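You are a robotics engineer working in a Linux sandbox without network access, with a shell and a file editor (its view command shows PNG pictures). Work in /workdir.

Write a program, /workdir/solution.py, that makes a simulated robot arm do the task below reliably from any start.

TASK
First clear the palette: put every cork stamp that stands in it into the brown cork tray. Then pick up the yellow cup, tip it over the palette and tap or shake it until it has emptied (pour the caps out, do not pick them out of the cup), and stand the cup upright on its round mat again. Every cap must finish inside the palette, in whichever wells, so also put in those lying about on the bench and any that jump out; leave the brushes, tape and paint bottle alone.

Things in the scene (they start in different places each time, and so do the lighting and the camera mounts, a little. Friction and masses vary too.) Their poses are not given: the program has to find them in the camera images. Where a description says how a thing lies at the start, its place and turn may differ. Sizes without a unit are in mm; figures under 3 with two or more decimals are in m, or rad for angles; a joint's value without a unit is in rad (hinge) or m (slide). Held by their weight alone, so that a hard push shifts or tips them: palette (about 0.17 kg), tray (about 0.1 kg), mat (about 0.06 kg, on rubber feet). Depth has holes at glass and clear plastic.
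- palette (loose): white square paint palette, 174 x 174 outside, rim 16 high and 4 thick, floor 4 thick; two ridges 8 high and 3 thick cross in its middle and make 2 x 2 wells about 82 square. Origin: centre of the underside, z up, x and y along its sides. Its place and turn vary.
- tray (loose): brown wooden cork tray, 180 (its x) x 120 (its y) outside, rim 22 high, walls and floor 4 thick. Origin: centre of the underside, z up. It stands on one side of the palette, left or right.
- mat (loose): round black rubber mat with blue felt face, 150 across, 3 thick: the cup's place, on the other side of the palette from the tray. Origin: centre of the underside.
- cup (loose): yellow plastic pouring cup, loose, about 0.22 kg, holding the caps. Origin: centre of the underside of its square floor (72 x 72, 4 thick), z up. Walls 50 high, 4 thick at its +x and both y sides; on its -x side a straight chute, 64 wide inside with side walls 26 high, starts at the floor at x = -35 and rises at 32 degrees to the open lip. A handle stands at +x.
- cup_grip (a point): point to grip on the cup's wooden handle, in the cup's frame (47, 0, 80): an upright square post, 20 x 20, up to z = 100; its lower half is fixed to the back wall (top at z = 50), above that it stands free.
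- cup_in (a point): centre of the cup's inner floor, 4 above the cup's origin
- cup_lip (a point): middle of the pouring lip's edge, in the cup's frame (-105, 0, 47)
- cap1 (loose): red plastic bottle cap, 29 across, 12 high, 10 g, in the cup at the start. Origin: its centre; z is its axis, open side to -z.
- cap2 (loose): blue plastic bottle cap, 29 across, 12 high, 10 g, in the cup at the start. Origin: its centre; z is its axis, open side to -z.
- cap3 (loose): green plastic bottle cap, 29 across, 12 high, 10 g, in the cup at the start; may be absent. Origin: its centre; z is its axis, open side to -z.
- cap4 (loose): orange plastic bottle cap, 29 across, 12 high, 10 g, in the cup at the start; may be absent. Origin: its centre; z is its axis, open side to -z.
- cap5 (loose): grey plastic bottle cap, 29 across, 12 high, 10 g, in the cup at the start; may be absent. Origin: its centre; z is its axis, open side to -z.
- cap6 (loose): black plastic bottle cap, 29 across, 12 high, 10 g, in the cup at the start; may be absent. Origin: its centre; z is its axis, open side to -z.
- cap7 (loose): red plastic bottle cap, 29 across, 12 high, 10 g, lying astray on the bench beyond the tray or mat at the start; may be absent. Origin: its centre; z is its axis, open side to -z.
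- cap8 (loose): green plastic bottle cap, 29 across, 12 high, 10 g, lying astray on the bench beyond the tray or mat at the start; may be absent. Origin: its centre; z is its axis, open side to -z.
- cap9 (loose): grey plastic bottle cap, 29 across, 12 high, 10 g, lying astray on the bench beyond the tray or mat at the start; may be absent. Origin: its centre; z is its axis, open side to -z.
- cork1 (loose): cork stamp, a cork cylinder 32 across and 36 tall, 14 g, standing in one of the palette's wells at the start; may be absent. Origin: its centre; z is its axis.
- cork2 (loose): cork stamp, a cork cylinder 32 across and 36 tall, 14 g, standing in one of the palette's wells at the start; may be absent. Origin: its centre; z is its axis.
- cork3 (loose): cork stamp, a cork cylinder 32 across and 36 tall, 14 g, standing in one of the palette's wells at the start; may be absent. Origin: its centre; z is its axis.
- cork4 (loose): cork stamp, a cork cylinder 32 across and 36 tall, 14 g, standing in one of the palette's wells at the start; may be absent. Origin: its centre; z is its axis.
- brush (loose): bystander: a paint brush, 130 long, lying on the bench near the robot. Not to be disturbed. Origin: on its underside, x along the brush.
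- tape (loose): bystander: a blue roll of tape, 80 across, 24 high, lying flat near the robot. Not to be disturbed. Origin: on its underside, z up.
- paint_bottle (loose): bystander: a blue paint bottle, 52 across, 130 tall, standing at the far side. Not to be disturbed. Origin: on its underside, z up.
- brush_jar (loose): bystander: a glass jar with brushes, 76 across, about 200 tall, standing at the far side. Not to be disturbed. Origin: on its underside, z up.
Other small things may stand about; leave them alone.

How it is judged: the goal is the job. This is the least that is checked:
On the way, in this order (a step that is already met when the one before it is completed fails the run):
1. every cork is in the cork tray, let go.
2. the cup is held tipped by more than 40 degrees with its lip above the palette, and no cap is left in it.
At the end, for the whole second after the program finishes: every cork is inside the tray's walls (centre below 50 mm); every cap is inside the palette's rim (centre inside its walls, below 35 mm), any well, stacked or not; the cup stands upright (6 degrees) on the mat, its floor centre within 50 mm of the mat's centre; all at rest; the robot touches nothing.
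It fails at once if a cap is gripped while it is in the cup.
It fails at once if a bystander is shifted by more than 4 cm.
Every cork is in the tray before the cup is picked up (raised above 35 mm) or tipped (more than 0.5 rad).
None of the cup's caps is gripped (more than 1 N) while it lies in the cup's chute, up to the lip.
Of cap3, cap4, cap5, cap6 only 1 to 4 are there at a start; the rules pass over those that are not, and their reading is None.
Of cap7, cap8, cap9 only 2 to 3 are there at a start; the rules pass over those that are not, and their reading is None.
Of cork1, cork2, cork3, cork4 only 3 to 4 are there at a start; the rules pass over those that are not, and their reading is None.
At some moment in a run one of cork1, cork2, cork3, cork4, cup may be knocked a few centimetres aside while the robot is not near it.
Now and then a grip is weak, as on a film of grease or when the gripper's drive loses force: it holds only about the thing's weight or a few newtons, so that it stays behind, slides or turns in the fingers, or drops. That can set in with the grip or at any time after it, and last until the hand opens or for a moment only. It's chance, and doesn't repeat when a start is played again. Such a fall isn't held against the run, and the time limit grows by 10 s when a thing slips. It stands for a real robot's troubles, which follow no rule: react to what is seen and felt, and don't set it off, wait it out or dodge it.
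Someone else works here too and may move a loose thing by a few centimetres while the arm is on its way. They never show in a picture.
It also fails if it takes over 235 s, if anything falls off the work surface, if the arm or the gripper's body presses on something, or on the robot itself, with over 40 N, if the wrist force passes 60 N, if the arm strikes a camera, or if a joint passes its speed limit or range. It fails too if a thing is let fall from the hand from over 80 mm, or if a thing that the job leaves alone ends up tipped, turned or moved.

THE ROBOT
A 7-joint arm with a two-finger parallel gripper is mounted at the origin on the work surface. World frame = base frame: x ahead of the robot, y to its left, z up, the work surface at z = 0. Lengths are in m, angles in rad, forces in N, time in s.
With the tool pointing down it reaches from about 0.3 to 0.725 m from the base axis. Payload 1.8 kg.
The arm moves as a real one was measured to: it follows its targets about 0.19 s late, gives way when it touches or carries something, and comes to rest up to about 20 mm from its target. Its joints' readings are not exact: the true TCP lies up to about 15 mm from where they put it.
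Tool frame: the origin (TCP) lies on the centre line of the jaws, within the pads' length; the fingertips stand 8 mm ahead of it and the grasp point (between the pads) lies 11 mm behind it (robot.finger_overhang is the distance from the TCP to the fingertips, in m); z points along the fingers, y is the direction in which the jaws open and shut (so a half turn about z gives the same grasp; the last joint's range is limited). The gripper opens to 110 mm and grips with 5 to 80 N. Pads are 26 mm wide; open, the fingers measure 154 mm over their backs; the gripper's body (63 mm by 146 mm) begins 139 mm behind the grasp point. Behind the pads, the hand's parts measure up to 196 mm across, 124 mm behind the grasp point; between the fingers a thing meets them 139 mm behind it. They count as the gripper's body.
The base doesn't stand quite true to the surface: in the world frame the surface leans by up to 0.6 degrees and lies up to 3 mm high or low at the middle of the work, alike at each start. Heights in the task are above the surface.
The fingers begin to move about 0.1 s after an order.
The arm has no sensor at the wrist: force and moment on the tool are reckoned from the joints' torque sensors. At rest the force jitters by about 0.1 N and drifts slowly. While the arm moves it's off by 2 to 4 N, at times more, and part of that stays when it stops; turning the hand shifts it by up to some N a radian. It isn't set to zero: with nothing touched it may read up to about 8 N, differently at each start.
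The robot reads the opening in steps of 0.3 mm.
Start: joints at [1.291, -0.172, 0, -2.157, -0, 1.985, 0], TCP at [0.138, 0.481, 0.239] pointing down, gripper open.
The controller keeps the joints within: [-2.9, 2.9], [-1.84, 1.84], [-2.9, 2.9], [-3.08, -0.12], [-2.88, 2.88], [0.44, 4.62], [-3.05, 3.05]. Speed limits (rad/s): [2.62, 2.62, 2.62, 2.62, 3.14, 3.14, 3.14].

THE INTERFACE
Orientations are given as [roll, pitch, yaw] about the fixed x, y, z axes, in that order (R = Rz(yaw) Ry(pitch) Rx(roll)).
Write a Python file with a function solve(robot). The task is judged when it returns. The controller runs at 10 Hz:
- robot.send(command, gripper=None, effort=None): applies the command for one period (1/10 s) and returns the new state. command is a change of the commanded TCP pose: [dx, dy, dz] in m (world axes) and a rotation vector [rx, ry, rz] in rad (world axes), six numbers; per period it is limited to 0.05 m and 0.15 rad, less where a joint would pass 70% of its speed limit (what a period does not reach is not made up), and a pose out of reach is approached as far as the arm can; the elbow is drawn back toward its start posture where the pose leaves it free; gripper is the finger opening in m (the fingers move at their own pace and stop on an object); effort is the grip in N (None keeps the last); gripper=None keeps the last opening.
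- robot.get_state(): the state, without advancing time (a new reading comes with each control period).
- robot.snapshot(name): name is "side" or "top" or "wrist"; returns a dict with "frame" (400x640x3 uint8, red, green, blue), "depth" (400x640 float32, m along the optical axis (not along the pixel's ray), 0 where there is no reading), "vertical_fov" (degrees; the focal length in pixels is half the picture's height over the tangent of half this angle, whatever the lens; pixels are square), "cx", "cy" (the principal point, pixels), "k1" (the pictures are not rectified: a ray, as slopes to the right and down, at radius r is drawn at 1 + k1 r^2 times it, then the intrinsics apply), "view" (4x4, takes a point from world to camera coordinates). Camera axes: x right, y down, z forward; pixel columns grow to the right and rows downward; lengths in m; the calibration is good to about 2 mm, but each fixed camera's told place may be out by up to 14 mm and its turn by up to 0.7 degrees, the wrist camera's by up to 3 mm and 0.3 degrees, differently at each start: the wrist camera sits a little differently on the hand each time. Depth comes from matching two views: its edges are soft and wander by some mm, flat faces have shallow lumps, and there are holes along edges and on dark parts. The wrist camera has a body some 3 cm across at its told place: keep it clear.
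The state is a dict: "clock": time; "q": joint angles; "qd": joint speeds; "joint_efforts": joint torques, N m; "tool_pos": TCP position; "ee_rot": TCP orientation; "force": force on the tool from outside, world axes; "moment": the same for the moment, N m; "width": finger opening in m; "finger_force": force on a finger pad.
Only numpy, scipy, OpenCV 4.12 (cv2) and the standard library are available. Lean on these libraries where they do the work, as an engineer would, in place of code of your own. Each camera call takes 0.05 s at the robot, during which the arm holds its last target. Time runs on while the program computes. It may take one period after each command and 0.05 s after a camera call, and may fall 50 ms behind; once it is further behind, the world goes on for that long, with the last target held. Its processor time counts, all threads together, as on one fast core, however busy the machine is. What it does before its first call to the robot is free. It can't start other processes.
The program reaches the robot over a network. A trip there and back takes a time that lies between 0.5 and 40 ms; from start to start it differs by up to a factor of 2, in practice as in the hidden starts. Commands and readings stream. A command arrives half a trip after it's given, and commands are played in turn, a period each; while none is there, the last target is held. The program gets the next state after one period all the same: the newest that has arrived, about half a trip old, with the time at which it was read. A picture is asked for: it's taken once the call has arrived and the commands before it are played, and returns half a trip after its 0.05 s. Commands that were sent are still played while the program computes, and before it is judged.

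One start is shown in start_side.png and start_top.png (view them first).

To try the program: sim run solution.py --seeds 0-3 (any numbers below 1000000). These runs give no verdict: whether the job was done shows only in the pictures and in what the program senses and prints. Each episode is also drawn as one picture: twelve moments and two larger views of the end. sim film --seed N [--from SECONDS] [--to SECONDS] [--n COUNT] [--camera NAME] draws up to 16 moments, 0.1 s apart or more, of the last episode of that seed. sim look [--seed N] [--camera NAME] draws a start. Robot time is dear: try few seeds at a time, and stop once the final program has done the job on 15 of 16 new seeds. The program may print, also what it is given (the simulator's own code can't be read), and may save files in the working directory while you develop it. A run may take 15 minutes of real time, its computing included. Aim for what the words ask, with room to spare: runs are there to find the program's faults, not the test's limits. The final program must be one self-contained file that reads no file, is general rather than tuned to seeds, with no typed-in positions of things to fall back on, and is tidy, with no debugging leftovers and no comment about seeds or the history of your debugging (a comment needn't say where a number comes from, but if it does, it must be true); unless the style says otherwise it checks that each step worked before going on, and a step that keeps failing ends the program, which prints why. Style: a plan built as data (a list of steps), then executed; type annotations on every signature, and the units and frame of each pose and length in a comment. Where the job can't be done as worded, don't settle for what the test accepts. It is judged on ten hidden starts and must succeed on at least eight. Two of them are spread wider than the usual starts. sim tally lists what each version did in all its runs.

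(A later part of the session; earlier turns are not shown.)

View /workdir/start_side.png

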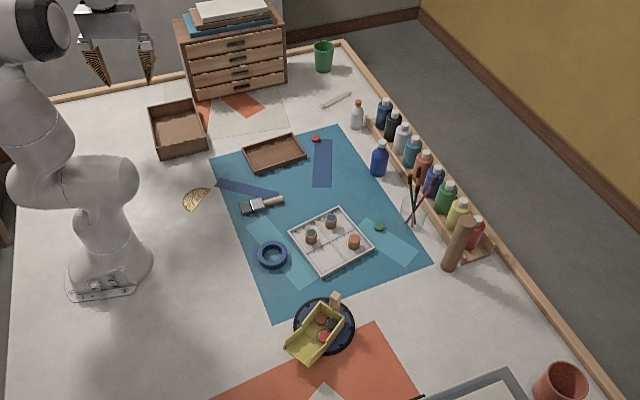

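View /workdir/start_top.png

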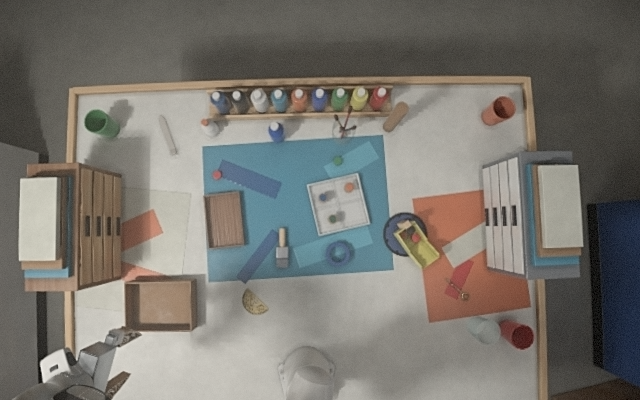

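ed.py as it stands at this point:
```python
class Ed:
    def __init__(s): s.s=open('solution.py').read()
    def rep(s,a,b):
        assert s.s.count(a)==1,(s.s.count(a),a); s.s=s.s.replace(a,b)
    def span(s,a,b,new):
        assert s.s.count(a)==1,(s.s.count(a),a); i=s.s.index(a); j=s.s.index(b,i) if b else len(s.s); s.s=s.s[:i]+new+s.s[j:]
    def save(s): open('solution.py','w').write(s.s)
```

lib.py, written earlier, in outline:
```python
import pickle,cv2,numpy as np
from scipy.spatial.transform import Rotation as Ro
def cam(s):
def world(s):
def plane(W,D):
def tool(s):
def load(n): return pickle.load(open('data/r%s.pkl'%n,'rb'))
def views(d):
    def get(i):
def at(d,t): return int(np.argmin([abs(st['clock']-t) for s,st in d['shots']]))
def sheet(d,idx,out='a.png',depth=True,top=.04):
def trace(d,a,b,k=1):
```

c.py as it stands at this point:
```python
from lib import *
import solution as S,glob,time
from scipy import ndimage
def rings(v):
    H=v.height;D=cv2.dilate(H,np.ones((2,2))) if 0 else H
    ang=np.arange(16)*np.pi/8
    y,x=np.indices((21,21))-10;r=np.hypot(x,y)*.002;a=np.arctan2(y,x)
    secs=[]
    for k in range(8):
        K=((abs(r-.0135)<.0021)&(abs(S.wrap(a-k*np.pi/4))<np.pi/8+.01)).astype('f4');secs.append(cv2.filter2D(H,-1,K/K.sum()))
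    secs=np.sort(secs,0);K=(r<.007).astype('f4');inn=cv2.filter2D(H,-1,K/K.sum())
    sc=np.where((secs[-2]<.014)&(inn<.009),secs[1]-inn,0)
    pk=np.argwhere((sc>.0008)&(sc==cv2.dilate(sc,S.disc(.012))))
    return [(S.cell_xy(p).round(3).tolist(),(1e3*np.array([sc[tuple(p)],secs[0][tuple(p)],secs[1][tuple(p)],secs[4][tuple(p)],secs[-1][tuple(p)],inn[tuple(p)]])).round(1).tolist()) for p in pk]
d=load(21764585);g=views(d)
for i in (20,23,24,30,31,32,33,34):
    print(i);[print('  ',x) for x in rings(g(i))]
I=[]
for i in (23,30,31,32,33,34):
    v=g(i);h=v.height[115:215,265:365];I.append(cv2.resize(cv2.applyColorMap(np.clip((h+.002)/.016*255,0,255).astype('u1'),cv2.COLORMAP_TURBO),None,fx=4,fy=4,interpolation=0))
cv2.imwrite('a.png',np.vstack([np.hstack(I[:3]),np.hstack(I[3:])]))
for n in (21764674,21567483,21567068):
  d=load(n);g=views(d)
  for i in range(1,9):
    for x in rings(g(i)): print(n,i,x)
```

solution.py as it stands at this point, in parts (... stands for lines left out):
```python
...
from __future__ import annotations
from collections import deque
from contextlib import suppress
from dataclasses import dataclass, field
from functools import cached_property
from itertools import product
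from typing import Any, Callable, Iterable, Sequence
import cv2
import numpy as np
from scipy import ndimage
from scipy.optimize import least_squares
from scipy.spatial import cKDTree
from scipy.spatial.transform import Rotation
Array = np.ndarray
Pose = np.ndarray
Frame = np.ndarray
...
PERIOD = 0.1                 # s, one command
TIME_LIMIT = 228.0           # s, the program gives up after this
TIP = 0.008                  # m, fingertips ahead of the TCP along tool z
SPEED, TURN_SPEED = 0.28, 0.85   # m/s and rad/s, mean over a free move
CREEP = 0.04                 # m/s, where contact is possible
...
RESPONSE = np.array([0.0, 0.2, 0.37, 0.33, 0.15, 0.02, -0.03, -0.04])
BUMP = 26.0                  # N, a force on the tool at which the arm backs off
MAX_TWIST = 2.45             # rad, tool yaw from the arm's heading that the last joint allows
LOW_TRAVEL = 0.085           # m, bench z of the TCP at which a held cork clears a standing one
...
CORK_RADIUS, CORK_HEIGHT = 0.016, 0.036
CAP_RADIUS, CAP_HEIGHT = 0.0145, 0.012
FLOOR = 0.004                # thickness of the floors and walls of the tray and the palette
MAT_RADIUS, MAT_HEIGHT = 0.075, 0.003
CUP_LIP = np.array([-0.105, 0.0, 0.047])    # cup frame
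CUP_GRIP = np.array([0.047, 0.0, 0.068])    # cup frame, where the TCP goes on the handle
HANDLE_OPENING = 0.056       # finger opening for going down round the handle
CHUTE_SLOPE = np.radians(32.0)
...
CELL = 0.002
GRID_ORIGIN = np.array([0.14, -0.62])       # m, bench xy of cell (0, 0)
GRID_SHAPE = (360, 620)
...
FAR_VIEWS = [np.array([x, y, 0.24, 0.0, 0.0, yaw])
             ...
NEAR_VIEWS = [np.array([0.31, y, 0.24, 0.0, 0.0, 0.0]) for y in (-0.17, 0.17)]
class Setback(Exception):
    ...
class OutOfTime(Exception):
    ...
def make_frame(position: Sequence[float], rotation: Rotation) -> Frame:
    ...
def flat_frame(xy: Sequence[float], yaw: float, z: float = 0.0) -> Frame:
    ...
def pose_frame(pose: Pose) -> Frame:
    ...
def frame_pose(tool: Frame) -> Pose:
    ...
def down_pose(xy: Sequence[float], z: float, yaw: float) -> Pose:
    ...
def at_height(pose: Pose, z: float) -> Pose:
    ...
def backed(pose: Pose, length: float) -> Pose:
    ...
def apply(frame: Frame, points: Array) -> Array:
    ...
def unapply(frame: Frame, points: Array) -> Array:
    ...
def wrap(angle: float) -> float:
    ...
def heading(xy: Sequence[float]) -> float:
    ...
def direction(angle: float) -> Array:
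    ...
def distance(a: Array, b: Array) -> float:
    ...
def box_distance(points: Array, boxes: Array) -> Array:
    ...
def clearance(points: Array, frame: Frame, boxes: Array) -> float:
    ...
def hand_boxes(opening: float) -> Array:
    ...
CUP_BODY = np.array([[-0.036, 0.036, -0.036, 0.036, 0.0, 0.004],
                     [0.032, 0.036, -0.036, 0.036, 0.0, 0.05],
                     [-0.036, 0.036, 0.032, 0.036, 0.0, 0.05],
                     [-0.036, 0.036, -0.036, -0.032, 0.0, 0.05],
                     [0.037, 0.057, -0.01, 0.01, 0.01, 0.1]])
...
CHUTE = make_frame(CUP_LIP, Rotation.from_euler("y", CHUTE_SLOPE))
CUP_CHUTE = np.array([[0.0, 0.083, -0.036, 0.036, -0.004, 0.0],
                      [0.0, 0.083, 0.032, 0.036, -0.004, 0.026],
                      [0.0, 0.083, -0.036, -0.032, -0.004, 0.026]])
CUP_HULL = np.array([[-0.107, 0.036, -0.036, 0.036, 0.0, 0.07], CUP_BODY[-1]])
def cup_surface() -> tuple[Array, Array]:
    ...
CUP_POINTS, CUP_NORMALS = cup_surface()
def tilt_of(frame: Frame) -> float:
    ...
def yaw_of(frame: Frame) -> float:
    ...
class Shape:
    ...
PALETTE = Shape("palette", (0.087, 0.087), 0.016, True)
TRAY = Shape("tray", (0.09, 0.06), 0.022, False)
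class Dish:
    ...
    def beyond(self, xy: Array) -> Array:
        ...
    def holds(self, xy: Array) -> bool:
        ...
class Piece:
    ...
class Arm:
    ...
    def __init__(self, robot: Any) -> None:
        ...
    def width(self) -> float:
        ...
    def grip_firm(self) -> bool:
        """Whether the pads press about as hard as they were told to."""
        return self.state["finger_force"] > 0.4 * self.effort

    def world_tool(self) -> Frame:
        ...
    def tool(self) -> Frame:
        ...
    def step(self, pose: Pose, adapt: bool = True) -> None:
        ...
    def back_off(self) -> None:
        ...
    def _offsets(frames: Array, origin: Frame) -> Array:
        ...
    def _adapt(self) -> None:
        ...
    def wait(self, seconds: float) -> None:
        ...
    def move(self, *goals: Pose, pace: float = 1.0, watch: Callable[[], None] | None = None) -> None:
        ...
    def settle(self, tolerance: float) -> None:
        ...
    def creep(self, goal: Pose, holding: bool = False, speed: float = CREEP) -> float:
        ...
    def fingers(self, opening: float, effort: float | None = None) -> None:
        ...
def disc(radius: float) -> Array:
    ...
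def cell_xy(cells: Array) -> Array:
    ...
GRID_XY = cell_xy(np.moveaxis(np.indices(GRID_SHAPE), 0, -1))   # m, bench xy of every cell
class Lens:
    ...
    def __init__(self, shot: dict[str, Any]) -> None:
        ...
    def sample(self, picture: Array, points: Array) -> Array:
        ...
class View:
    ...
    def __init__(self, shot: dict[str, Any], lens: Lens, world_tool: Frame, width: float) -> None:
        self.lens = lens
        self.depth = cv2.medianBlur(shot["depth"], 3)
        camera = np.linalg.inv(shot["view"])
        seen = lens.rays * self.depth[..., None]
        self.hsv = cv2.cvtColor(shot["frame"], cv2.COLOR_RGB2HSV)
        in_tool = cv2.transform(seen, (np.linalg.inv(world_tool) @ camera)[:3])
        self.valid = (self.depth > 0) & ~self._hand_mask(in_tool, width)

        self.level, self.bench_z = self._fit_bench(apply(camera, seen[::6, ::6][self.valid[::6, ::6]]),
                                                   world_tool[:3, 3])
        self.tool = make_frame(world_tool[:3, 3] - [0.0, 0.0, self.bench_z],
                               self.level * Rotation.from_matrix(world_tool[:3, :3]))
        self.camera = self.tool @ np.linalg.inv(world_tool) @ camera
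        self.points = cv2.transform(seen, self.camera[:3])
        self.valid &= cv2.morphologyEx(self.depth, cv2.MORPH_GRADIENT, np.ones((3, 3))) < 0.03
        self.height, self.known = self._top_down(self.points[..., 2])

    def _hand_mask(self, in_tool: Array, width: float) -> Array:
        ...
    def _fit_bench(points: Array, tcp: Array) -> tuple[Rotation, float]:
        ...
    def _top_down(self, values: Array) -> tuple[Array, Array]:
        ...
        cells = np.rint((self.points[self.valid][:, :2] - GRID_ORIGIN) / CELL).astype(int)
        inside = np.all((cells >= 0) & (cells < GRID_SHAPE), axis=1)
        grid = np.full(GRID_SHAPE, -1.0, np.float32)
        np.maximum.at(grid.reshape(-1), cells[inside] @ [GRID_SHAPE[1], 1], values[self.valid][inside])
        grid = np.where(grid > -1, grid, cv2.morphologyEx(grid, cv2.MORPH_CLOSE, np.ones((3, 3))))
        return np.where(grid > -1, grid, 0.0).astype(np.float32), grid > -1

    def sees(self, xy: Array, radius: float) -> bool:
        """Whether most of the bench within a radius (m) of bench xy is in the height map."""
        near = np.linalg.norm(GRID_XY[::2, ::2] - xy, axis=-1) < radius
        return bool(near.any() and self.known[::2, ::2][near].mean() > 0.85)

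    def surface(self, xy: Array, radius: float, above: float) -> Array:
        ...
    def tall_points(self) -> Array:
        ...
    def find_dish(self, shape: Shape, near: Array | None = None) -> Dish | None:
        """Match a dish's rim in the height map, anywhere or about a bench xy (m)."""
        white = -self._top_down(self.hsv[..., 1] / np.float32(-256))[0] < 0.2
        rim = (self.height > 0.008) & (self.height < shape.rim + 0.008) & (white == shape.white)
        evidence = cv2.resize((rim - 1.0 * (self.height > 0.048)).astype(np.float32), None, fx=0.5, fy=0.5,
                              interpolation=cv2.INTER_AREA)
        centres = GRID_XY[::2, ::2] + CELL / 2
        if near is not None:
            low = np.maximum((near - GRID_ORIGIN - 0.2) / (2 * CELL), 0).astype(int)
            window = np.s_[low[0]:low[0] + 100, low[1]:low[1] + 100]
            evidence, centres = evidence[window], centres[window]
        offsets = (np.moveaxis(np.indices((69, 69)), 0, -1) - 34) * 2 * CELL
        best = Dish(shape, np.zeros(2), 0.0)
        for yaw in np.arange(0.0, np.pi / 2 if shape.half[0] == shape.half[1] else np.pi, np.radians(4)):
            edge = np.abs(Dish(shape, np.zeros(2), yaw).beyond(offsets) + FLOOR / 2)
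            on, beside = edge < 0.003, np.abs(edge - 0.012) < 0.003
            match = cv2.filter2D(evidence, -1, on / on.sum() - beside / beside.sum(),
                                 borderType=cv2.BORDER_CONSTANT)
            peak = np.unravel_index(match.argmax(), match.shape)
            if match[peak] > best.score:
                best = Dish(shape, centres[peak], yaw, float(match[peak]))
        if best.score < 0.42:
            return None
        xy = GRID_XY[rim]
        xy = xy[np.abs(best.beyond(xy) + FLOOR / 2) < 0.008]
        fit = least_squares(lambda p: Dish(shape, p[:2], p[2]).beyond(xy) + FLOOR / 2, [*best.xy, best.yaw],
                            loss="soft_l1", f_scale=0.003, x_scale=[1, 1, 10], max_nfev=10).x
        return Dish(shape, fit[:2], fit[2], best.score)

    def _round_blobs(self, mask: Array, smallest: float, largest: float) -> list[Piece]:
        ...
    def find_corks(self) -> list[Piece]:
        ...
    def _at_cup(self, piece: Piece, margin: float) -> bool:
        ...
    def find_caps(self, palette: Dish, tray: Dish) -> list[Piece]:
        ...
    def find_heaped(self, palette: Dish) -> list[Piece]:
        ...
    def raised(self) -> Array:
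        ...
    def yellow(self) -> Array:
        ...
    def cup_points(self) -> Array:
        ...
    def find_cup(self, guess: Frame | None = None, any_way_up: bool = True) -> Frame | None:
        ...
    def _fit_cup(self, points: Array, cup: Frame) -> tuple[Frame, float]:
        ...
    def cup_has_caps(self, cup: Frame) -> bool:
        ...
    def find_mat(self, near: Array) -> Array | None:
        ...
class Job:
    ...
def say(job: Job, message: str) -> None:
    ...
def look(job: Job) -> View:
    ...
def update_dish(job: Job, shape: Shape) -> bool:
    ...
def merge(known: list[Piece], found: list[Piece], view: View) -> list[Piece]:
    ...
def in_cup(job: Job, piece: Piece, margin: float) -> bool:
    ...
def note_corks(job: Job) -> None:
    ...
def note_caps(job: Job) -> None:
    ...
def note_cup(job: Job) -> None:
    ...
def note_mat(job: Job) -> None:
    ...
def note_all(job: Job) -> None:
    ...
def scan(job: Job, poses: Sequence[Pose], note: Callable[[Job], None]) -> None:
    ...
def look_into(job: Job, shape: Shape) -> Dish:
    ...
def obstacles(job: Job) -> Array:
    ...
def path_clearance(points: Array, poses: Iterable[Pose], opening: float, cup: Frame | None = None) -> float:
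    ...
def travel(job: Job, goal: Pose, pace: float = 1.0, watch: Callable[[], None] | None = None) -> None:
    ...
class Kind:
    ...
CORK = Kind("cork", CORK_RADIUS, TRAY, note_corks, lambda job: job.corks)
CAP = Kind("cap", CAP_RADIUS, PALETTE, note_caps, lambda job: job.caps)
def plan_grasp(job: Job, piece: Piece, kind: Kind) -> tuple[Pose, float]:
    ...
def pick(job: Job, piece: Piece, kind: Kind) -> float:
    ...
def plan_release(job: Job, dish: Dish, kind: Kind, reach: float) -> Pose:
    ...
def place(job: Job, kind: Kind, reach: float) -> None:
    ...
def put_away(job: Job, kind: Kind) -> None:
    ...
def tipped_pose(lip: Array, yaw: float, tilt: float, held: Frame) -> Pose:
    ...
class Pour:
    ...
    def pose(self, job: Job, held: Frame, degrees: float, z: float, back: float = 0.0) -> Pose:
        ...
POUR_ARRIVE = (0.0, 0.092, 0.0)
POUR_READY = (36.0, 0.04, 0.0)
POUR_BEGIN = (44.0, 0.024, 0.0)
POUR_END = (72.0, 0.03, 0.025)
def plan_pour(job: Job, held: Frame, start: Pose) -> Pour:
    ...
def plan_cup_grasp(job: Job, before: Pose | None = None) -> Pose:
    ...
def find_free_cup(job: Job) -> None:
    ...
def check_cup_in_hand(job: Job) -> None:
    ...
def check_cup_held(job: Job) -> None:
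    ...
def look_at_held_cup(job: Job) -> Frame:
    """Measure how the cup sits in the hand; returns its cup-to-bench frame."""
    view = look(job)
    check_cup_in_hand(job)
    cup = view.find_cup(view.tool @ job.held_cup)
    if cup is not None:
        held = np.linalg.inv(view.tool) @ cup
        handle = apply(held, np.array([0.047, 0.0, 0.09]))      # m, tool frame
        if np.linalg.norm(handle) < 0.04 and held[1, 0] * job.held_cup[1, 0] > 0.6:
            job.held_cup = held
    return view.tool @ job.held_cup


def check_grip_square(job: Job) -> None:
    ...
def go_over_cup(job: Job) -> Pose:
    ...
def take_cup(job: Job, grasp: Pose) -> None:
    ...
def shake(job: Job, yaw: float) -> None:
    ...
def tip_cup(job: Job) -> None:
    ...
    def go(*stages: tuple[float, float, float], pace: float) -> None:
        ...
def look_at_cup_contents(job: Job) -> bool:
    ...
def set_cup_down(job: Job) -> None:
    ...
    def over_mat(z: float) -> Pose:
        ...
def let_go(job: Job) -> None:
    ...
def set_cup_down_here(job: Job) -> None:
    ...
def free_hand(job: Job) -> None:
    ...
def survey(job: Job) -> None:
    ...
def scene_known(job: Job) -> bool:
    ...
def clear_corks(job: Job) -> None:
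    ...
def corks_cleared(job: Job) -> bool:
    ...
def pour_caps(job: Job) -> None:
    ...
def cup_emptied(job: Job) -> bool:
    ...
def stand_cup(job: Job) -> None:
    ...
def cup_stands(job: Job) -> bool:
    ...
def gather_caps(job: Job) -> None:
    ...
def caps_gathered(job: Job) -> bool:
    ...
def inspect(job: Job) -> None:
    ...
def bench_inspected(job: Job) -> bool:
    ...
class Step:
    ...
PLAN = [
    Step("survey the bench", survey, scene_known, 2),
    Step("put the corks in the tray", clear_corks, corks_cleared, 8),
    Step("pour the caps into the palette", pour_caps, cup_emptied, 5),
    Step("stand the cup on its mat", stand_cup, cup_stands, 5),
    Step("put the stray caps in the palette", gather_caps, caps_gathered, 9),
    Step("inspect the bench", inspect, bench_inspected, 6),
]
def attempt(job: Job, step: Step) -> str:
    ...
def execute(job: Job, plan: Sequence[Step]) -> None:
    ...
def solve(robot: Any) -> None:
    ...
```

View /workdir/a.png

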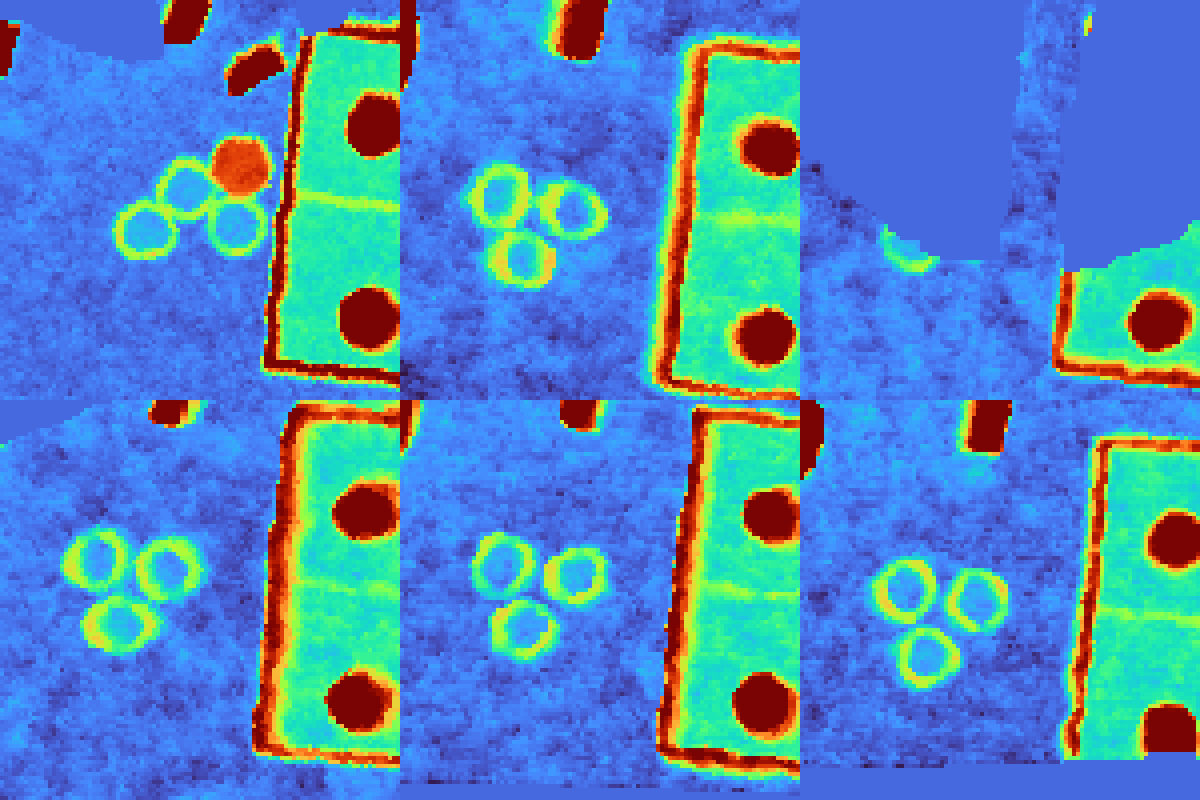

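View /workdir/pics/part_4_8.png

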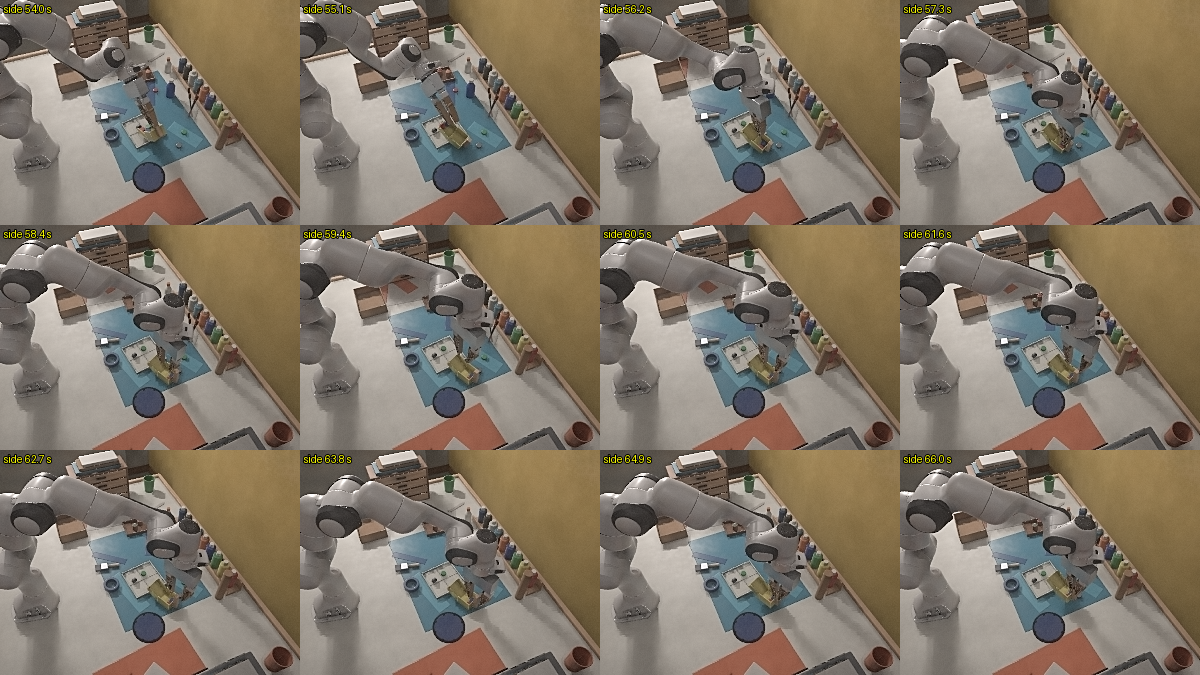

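```bash
cd /workdir; python3 - <<'E'
from ed import Ed
e=Ed()
e.rep('''        self.height, self.known = self._top_down(self.points[..., 2])
''','''        self.height, self.known = self._top_down(self.points[..., 2])
        self._fill_open_caps()
''')
e.rep('''    def sees(self''','''    def _fill_open_caps(self) -> None:
        """Depth shows a cap lying open side up only as a faint ring; draw it in at its full height."""
        rows, columns = CELL * (np.indices((23, 23)) - 11)
        radius, sector = np.hypot(rows, columns), np.arctan2(rows, columns) // (np.pi / 4) % 8

        def mean_over(values: Array, shape: Array) -> Array:
            return cv2.filter2D(values.astype(np.float32), -1, shape / shape.sum())

        wall = np.abs(radius - 0.013) < 0.0025
        floor = mean_over(self.height, radius < 0.007)
        sectors = np.sort([mean_over(self.height, wall & (sector == k)) for k in range(8)], axis=0) - floor
        bare = mean_over(self.known & (self.height < floor + 0.001), np.abs(radius - 0.02) < 0.002)
        ring = ((sectors[0] > 0.0008) & (sectors[1] > 0.0017) & (sectors[3] > 0.0026) & (sectors[5] < 0.009)
                & (floor > 0.0003) & (floor < 0.008) & (bare > 0.3) & (mean_over(self.known, radius < 0.008) > 0.8))
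        strength = np.where(ring, sectors[:4].mean(axis=0), 0.0)
        for row, column in np.argwhere(ring & (strength == cv2.dilate(strength, disc(0.02)))):
            cap = np.linalg.norm(GRID_XY - GRID_XY[row, column], axis=-1) < CAP_RADIUS
            self.height[cap] = np.maximum(self.height[cap], floor[row, column] + CAP_HEIGHT - 0.002)
            self.known[cap] = True

    def sees(self''')
e.span("        white = -self._top_down","        centres = GRID_XY",'''        rim = (self.height > 0.008) & (self.height < shape.rim + 0.008)
        white = -self._top_down(self.hsv[..., 1] / np.float32(-256))[0] < 0.2
        floor = self.known & (self.height > 0.002) & (self.height < 0.007) & (white == shape.white)
        evidence, floor = (cv2.resize(layer.astype(np.float32), None, fx=0.5, fy=0.5, interpolation=cv2.INTER_AREA)
                           for layer in (rim - 1.0 * (self.height > 0.048), floor))
        on_floor = cv2.blur(floor, (23, 23)) > 0.2
''')
e.rep("evidence, centres = evidence[window], centres[window]","evidence, centres, on_floor = evidence[window], centres[window], on_floor[window]")
e.rep("            match = cv2.filter2D(evidence, -1, on / on.sum() - beside / beside.sum(),\n                                 borderType","            match = on_floor * cv2.filter2D(evidence, -1, on / on.sum() - beside / beside.sum(),\n                                            borderType")
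e.rep('"""Match a dish\'s rim in the height map,','"""Match a dish\'s rim round a floor of its colour,')
e.rep("0.4 * self.effort","0.25 * self.effort")
e.rep('''            job.held_cup = held
''','''            job.held_cup = held
        elif not job.arm.grip_firm:
            job.cup, job.held_cup = cup, None
            raise Setback("the cup slipped from the fingers")
''')
e.save()
E
cat > c.py <<'E'
from lib import *
import solution as S,glob,time,sys
f=S.View._fill_open_caps
def g_(s):
    h=s.height.copy();t=time.time();f(s);s.t=time.time()-t
    n,l,st,c=cv2.connectedComponentsWithStats(cv2.erode((s.height!=h).astype('u1'),np.ones((3,3))));s.rings=S.cell_xy(c[1:,::-1])
S.View._fill_open_caps=g_
from multiprocessing import Pool
def run(n):
  d=load(n[6:]);g=views(d);D={};o=[n]
  for i in range(1,6):
    v=g(i)
    for sh in(S.PALETTE,S.TRAY):
      x=v.find_dish(sh)
      if x: o[0]+=' %s%d(%.2f %.2f %.2f)'%(sh.name[0],i,*x.xy,x.score)
      if x and x.score>D.get(sh,S.Dish(sh,0,0)).score: D[sh]=x
  for i in range(1,len(d['shots'])):
    v=g(i)
    if S.tilt_of(v.tool)<2.9: continue
    p=v.find_dish(S.PALETTE,D[S.PALETTE].xy) or D[S.PALETTE];t=v.find_dish(S.TRAY,D[S.TRAY].xy) or D[S.TRAY]
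    r=[x.round(2).tolist() for x in v.rings if not p.holds(x)]
    c=[[*x.xy.round(2).tolist(),round(x.top*1e3)] for x in v.find_caps(p,t) if not p.holds(x.xy)]
    k=[[*x.xy.round(2).tolist(),round(x.top*1e3)] for x in v.find_corks() if not p.holds(x.xy) and not t.holds(x.xy)]
    if r or k or any(x[2]>13 or x[2]<11 for x in c) or (n.endswith('4585') and i>18): o.append('  %d rings %s caps %s corks %s'%(i,r,c,k))
  return '\n'.join(o)+' t=%.3f'%v.t
with Pool(4) as P: print('\n'.join(P.map(run,['data/r'+x for x in sys.argv[1:]] or sorted(glob.glob('data/r*[0-9]')))))
E
OMP_NUM_THREADS=1 OPENBLAS_NUM_THREADS=1 python3 c.py
```

```text
data/r21269510 p1(0.56 -0.10 0.81) t1(0.42 -0.30 0.58) p2(0.55 -0.10 0.55) t2(0.41 -0.31 0.52) p3(0.54 -0.10 0.78) t3(0.39 -0.28 0.71) p4(0.54 -0.10 0.86) t4(0.39 -0.29 0.52) p5(0.54 -0.09 0.46) t5(0.39 -0.28 0.73)
  4 rings [] caps [[0.66, -0.27, 12]] corks [[0.85, -0.23, 35], [0.85, -0.2, 35]]
  8 rings [[0.47, -0.25]] caps [[0.61, -0.36, 12], [0.67, -0.27, 12]] corks []
  12 rings [] caps [] corks [[0.85, 0.25, 34], [0.85, 0.13, 35], [0.85, 0.22, 35], [0.85, 0.11, 34]]
  13 rings [[0.45, -0.26], [0.49, -0.26]] caps [] corks []
  14 rings [[0.44, -0.25]] caps [[0.44, -0.25, 14]] corks []
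  15 rings [] caps [[0.74, 0.44, 12]] corks [[0.85, 0.24, 35], [0.85, 0.21, 35]]
  16 rings [[0.49, -0.26]] caps [] corks []
  17 rings [[0.44, -0.25]] caps [] corks []
  22 rings [] caps [[0.74, 0.44, 12]] corks [[0.85, 0.25, 35]]
  23 rings [] caps [[0.74, 0.44, 12]] corks [[0.85, 0.26, 34], [0.85, 0.22, 34]]
  24 rings [[0.45, -0.26], [0.49, -0.26]] caps [] corks []
  27 rings [] caps [[0.61, -0.36, 12], [0.43, -0.01, 18]] corks []
  35 rings [[0.45, -0.26], [0.48, -0.25]] caps [] corks [] t=0.117
data/r21269561 p1(0.50 0.00 0.83) p2(0.49 0.00 0.73) t2(0.37 -0.41 0.57) p3(0.49 0.01 0.61) t3(0.36 -0.41 0.54) p4(0.49 0.01 0.65) t4(0.37 -0.41 0.59) t5(0.38 -0.41 0.72)
  2 rings [[0.51, 0.4]] caps [[0.68, -0.12, 12], [0.57, -0.31, 11], [0.73, 0.43, 12]] corks []
  4 rings [[0.48, 0.31]] caps [[0.57, -0.31, 12]] corks []
  19 rings [] caps [[0.68, -0.12, 12], [0.73, 0.44, 10]] corks [[0.85, -0.23, 34]]
  22 rings [] caps [[0.49, -0.38, 19]] corks []
  26 rings [[0.44, -0.47]] caps [] corks [] t=0.100
data/r21269768 p1(0.61 0.03 0.75) t1(0.47 -0.23 0.76) p2(0.60 0.02 0.72) t2(0.46 -0.23 0.51) p3(0.59 0.03 0.81) t3(0.45 -0.23 0.82) p4(0.60 0.03 0.81) t4(0.46 -0.23 0.86) t5(0.45 -0.23 0.66)
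  3 rings [[0.41, 0.31], [0.42, 0.32]] caps [[0.65, 0.22, 11], [0.57, -0.32, 12], [0.68, -0.22, 12]] corks []
  8 rings [[0.54, -0.2]] caps [[0.66, 0.22, 12], [0.69, -0.22, 12]] corks []
  11 rings [[0.54, -0.2]] caps [[0.66, 0.22, 11], [0.59, -0.32, 12], [0.69, -0.22, 12]] corks [] t=0.099
data/r21566978 p1(0.61 0.03 0.75) t1(0.47 -0.23 0.76) p2(0.60 0.02 0.72) t2(0.46 -0.23 0.50) p3(0.59 0.03 0.84) t3(0.45 -0.23 0.85) p4(0.60 0.03 0.62) p5(0.59 0.03 0.59) t5(0.45 -0.23 0.73)
  4 rings [] caps [] corks [[0.85, -0.02, 34], [0.85, 0.05, 34]]
  26 rings [[0.53, -0.2]] caps [[0.73, 0.43, 12]] corks []
  27 rings [[0.4, 0.29]] caps [] corks []
  28 rings [[0.53, -0.19]] caps [] corks [] t=0.103
data/r21567068 p1(0.57 0.04 0.87) t1(0.52 0.37 0.92) p2(0.56 0.04 0.71) t2(0.51 0.37 0.85) p3(0.55 0.04 0.81) p4(0.56 0.05 0.75) p5(0.58 0.05 0.55) t5(0.52 0.37 0.73)
  1 rings [] caps [[0.72, -0.08, 11], [0.57, -0.27, 11], [0.65, 0.2, 11], [0.44, 0.05, 18]] corks []
  3 rings [] caps [[0.63, 0.2, 11], [0.7, -0.08, 12], [0.55, -0.27, 12], [0.42, 0.05, 18]] corks []
  8 rings [] caps [[0.71, -0.08, 12], [0.64, 0.2, 12]] corks [[0.85, -0.17, 34], [0.85, -0.23, 35], [0.85, -0.2, 35]]
  20 rings [] caps [[0.71, -0.08, 11]] corks [[0.85, -0.11, 35]]
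  26 rings [[0.44, 0.33]] caps [[0.73, 0.43, 12]] corks [] t=0.098
data/r21567203 p1(0.50 0.00 0.83) p2(0.49 0.00 0.73) t2(0.37 -0.41 0.57) p3(0.49 0.01 0.60) t3(0.36 -0.41 0.54) p4(0.49 0.01 0.53) t5(0.38 -0.41 0.80)
  3 rings [[0.46, 0.31], [0.47, 0.31]] caps [[0.67, -0.12, 12], [0.56, -0.31, 11]] corks []
  8 rings [] caps [[0.69, -0.11, 11]] corks [[0.85, 0.08, 34], [0.85, -0.0, 34], [0.85, 0.04, 34]]
  19 rings [] caps [[0.68, -0.12, 12], [0.73, 0.44, 11]] corks [[0.85, -0.23, 35], [0.85, -0.27, 35], [0.85, 0.0, 34]]
  22 rings [[0.42, 0.36]] caps [] corks []
  26 rings [[0.32, -0.37]] caps [[0.73, 0.43, 12]] corks [] t=0.097
data/r21567483 p1(0.67 -0.07 0.83) t1(0.45 0.26 0.88) p2(0.66 -0.07 0.70) p3(0.66 -0.07 0.77) t3(0.44 0.26 0.59) t4(0.44 0.26 0.67) p5(0.66 -0.07 0.75)
  26 rings [] caps [[0.63, 0.32, 12]] corks [[0.85, 0.24, 35], [0.85, 0.19, 35], [0.85, 0.21, 35], [0.85, 0.27, 35], [0.85, 0.16, 35], [0.85, 0.14, 35]]
  28 rings [[0.53, 0.24]] caps [] corks []
  29 rings [[0.53, 0.28], [0.53, 0.3]] caps [[0.73, 0.43, 12]] corks []
  30 rings [[0.46, 0.21]] caps [[0.46, 0.21, 14]] corks []
  31 rings [[0.46, 0.22]] caps [] corks [] t=0.101
data/r21764550 p1(0.51 -0.07 0.72) t1(0.61 0.31 0.78) p2(0.50 -0.07 0.61) t2(0.60 0.30 0.89) p3(0.49 -0.07 0.65) p4(0.50 -0.07 0.56) p5(0.51 -0.07 0.51) t5(0.62 0.32 0.76)
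  11 rings [] caps [[0.4, 0.07, 18]] corks []
  17 rings [[0.61, -0.23]] caps [[0.68, -0.17, 12], [0.62, -0.23, 14]] corks []
  20 rings [] caps [[0.62, -0.23, 12], [0.68, -0.17, 12], [0.4, -0.01, 14]] corks []
  24 rings [[0.41, -0.07]] caps [[0.62, -0.23, 12]] corks []
  29 rings [] caps [[0.67, 0.17, 12]] corks [[0.85, 0.17, 35], [0.85, 0.04, 35], [0.85, 0.09, 35], [0.85, 0.11, 35]]
  35 rings [] caps [[0.54, 0.38, 19]] corks [] t=0.101
data/r21764585 p1(0.49 0.13 0.63) t1(0.43 -0.32 0.51) p2(0.48 0.13 0.55) t2(0.42 -0.33 0.58) p3(0.47 0.13 0.63) t3(0.41 -0.33 0.66) p4(0.48 0.14 0.57) t5(0.41 -0.32 0.75)
  6 rings [[0.5, -0.27]] caps [] corks []
  19 rings [[0.47, 0.03]] caps [[0.63, -0.1, 12], [0.47, 0.02, 14]] corks []
  20 rings [[0.48, -0.01], [0.49, 0.03]] caps [[0.41, 0.04, 26], [0.5, -0.25, 19], [0.47, 0.01, 11], [0.48, 0.03, 11], [0.49, -0.01, 12], [0.46, 0.03, 12]] corks []
  21 rings [[0.45, -0.0], [0.46, 0.02], [0.47, -0.02]] caps [[0.59, -0.4, 12], [0.45, 0.01, 13], [0.47, -0.02, 12]] corks []
  22 rings [[0.48, -0.01], [0.48, 0.03]] caps [[0.41, 0.04, 26], [0.47, 0.01, 11], [0.48, 0.03, 12], [0.49, -0.01, 12]] corks []
  23 rings [[0.47, -0.01], [0.48, 0.03], [0.47, 0.06], [0.49, -0.27]] caps [[0.4, 0.04, 26], [0.47, 0.0, 12], [0.48, 0.03, 12], [0.48, -0.02, 12]] corks []
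  24 rings [[0.48, -0.01], [0.48, 0.03]] caps [[0.4, 0.03, 26], [0.47, 0.0, 12], [0.48, -0.02, 12], [0.48, 0.03, 12], [0.46, 0.03, 12]] corks []
  25 rings [[0.47, -0.0], [0.48, 0.03]] caps [[0.41, 0.03, 27], [0.47, -0.0, 12], [0.49, 0.03, 12], [0.46, 0.03, 12]] corks [[0.85, 0.0, 34], [0.85, -0.04, 34]]
  26 rings [[0.46, -0.04], [0.48, 0.01], [0.49, -0.03]] caps [[0.46, -0.04, 11], [0.49, -0.03, 12], [0.41, 0.03, 27], [0.47, 0.01, 12], [0.46, 0.02, 12]] corks [[0.85, 0.05, 33], [0.85, 0.11, 34], [0.85, 0.01, 34]]
  27 rings [[0.5, -0.03]] caps [[0.5, -0.03, 12]] corks []
  28 rings [[0.46, -0.0], [0.49, -0.03]] caps [[0.46, -0.0, 12], [0.49, -0.03, 12], [0.41, 0.03, 27]] corks []
  29 rings [[0.47, 0.0], [0.5, -0.03]] caps [[0.47, -0.0, 12], [0.5, -0.03, 12]] corks []
  30 rings [[0.47, -0.04], [0.47, -0.0], [0.5, -0.27], [0.5, -0.03]] caps [[0.47, -0.04, 13], [0.47, -0.0, 11], [0.5, -0.03, 12]] corks []
  31 rings [[0.49, -0.27]] caps [[0.73, 0.43, 11]] corks []
  32 rings [[0.45, -0.04], [0.45, -0.01], [0.48, -0.03]] caps [[0.45, -0.04, 11], [0.45, -0.01, 11], [0.48, -0.03, 12], [0.37, -0.0, 18]] corks []
  33 rings [[0.45, -0.04], [0.46, -0.0], [0.48, -0.27], [0.48, -0.03]] caps [[0.45, -0.04, 11], [0.46, -0.0, 12], [0.48, -0.03, 11]] corks []
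  34 rings [[0.46, -0.04], [0.47, -0.0], [0.49, -0.27], [0.5, -0.03]] caps [[0.46, -0.04, 11], [0.47, -0.0, 11], [0.5, -0.03, 12]] corks [] t=0.098
data/r21764674 p1(0.55 -0.09 0.76) t1(0.49 0.17 0.77) p2(0.54 -0.09 0.58) t2(0.48 0.17 0.69) p3(0.53 -0.09 0.72) t3(0.47 0.17 0.73) p4(0.54 -0.09 0.44) t4(0.48 0.17 0.78) t5(0.49 0.17 0.57)
  1 rings [] caps [[0.43, 0.03, 18], [0.64, -0.2, 11], [0.66, 0.24, 11], [0.72, -0.08, 12]] corks []
  4 rings [[0.43, -0.31]] caps [] corks []
  5 rings [[0.48, -0.17]] caps [] corks []
  6 rings [] caps [[0.43, 0.03, 18], [0.66, 0.23, 11], [0.64, -0.2, 11], [0.72, -0.09, 11]] corks []
  9 rings [[0.43, -0.31], [0.48, -0.17]] caps [] corks [] t=0.101
```

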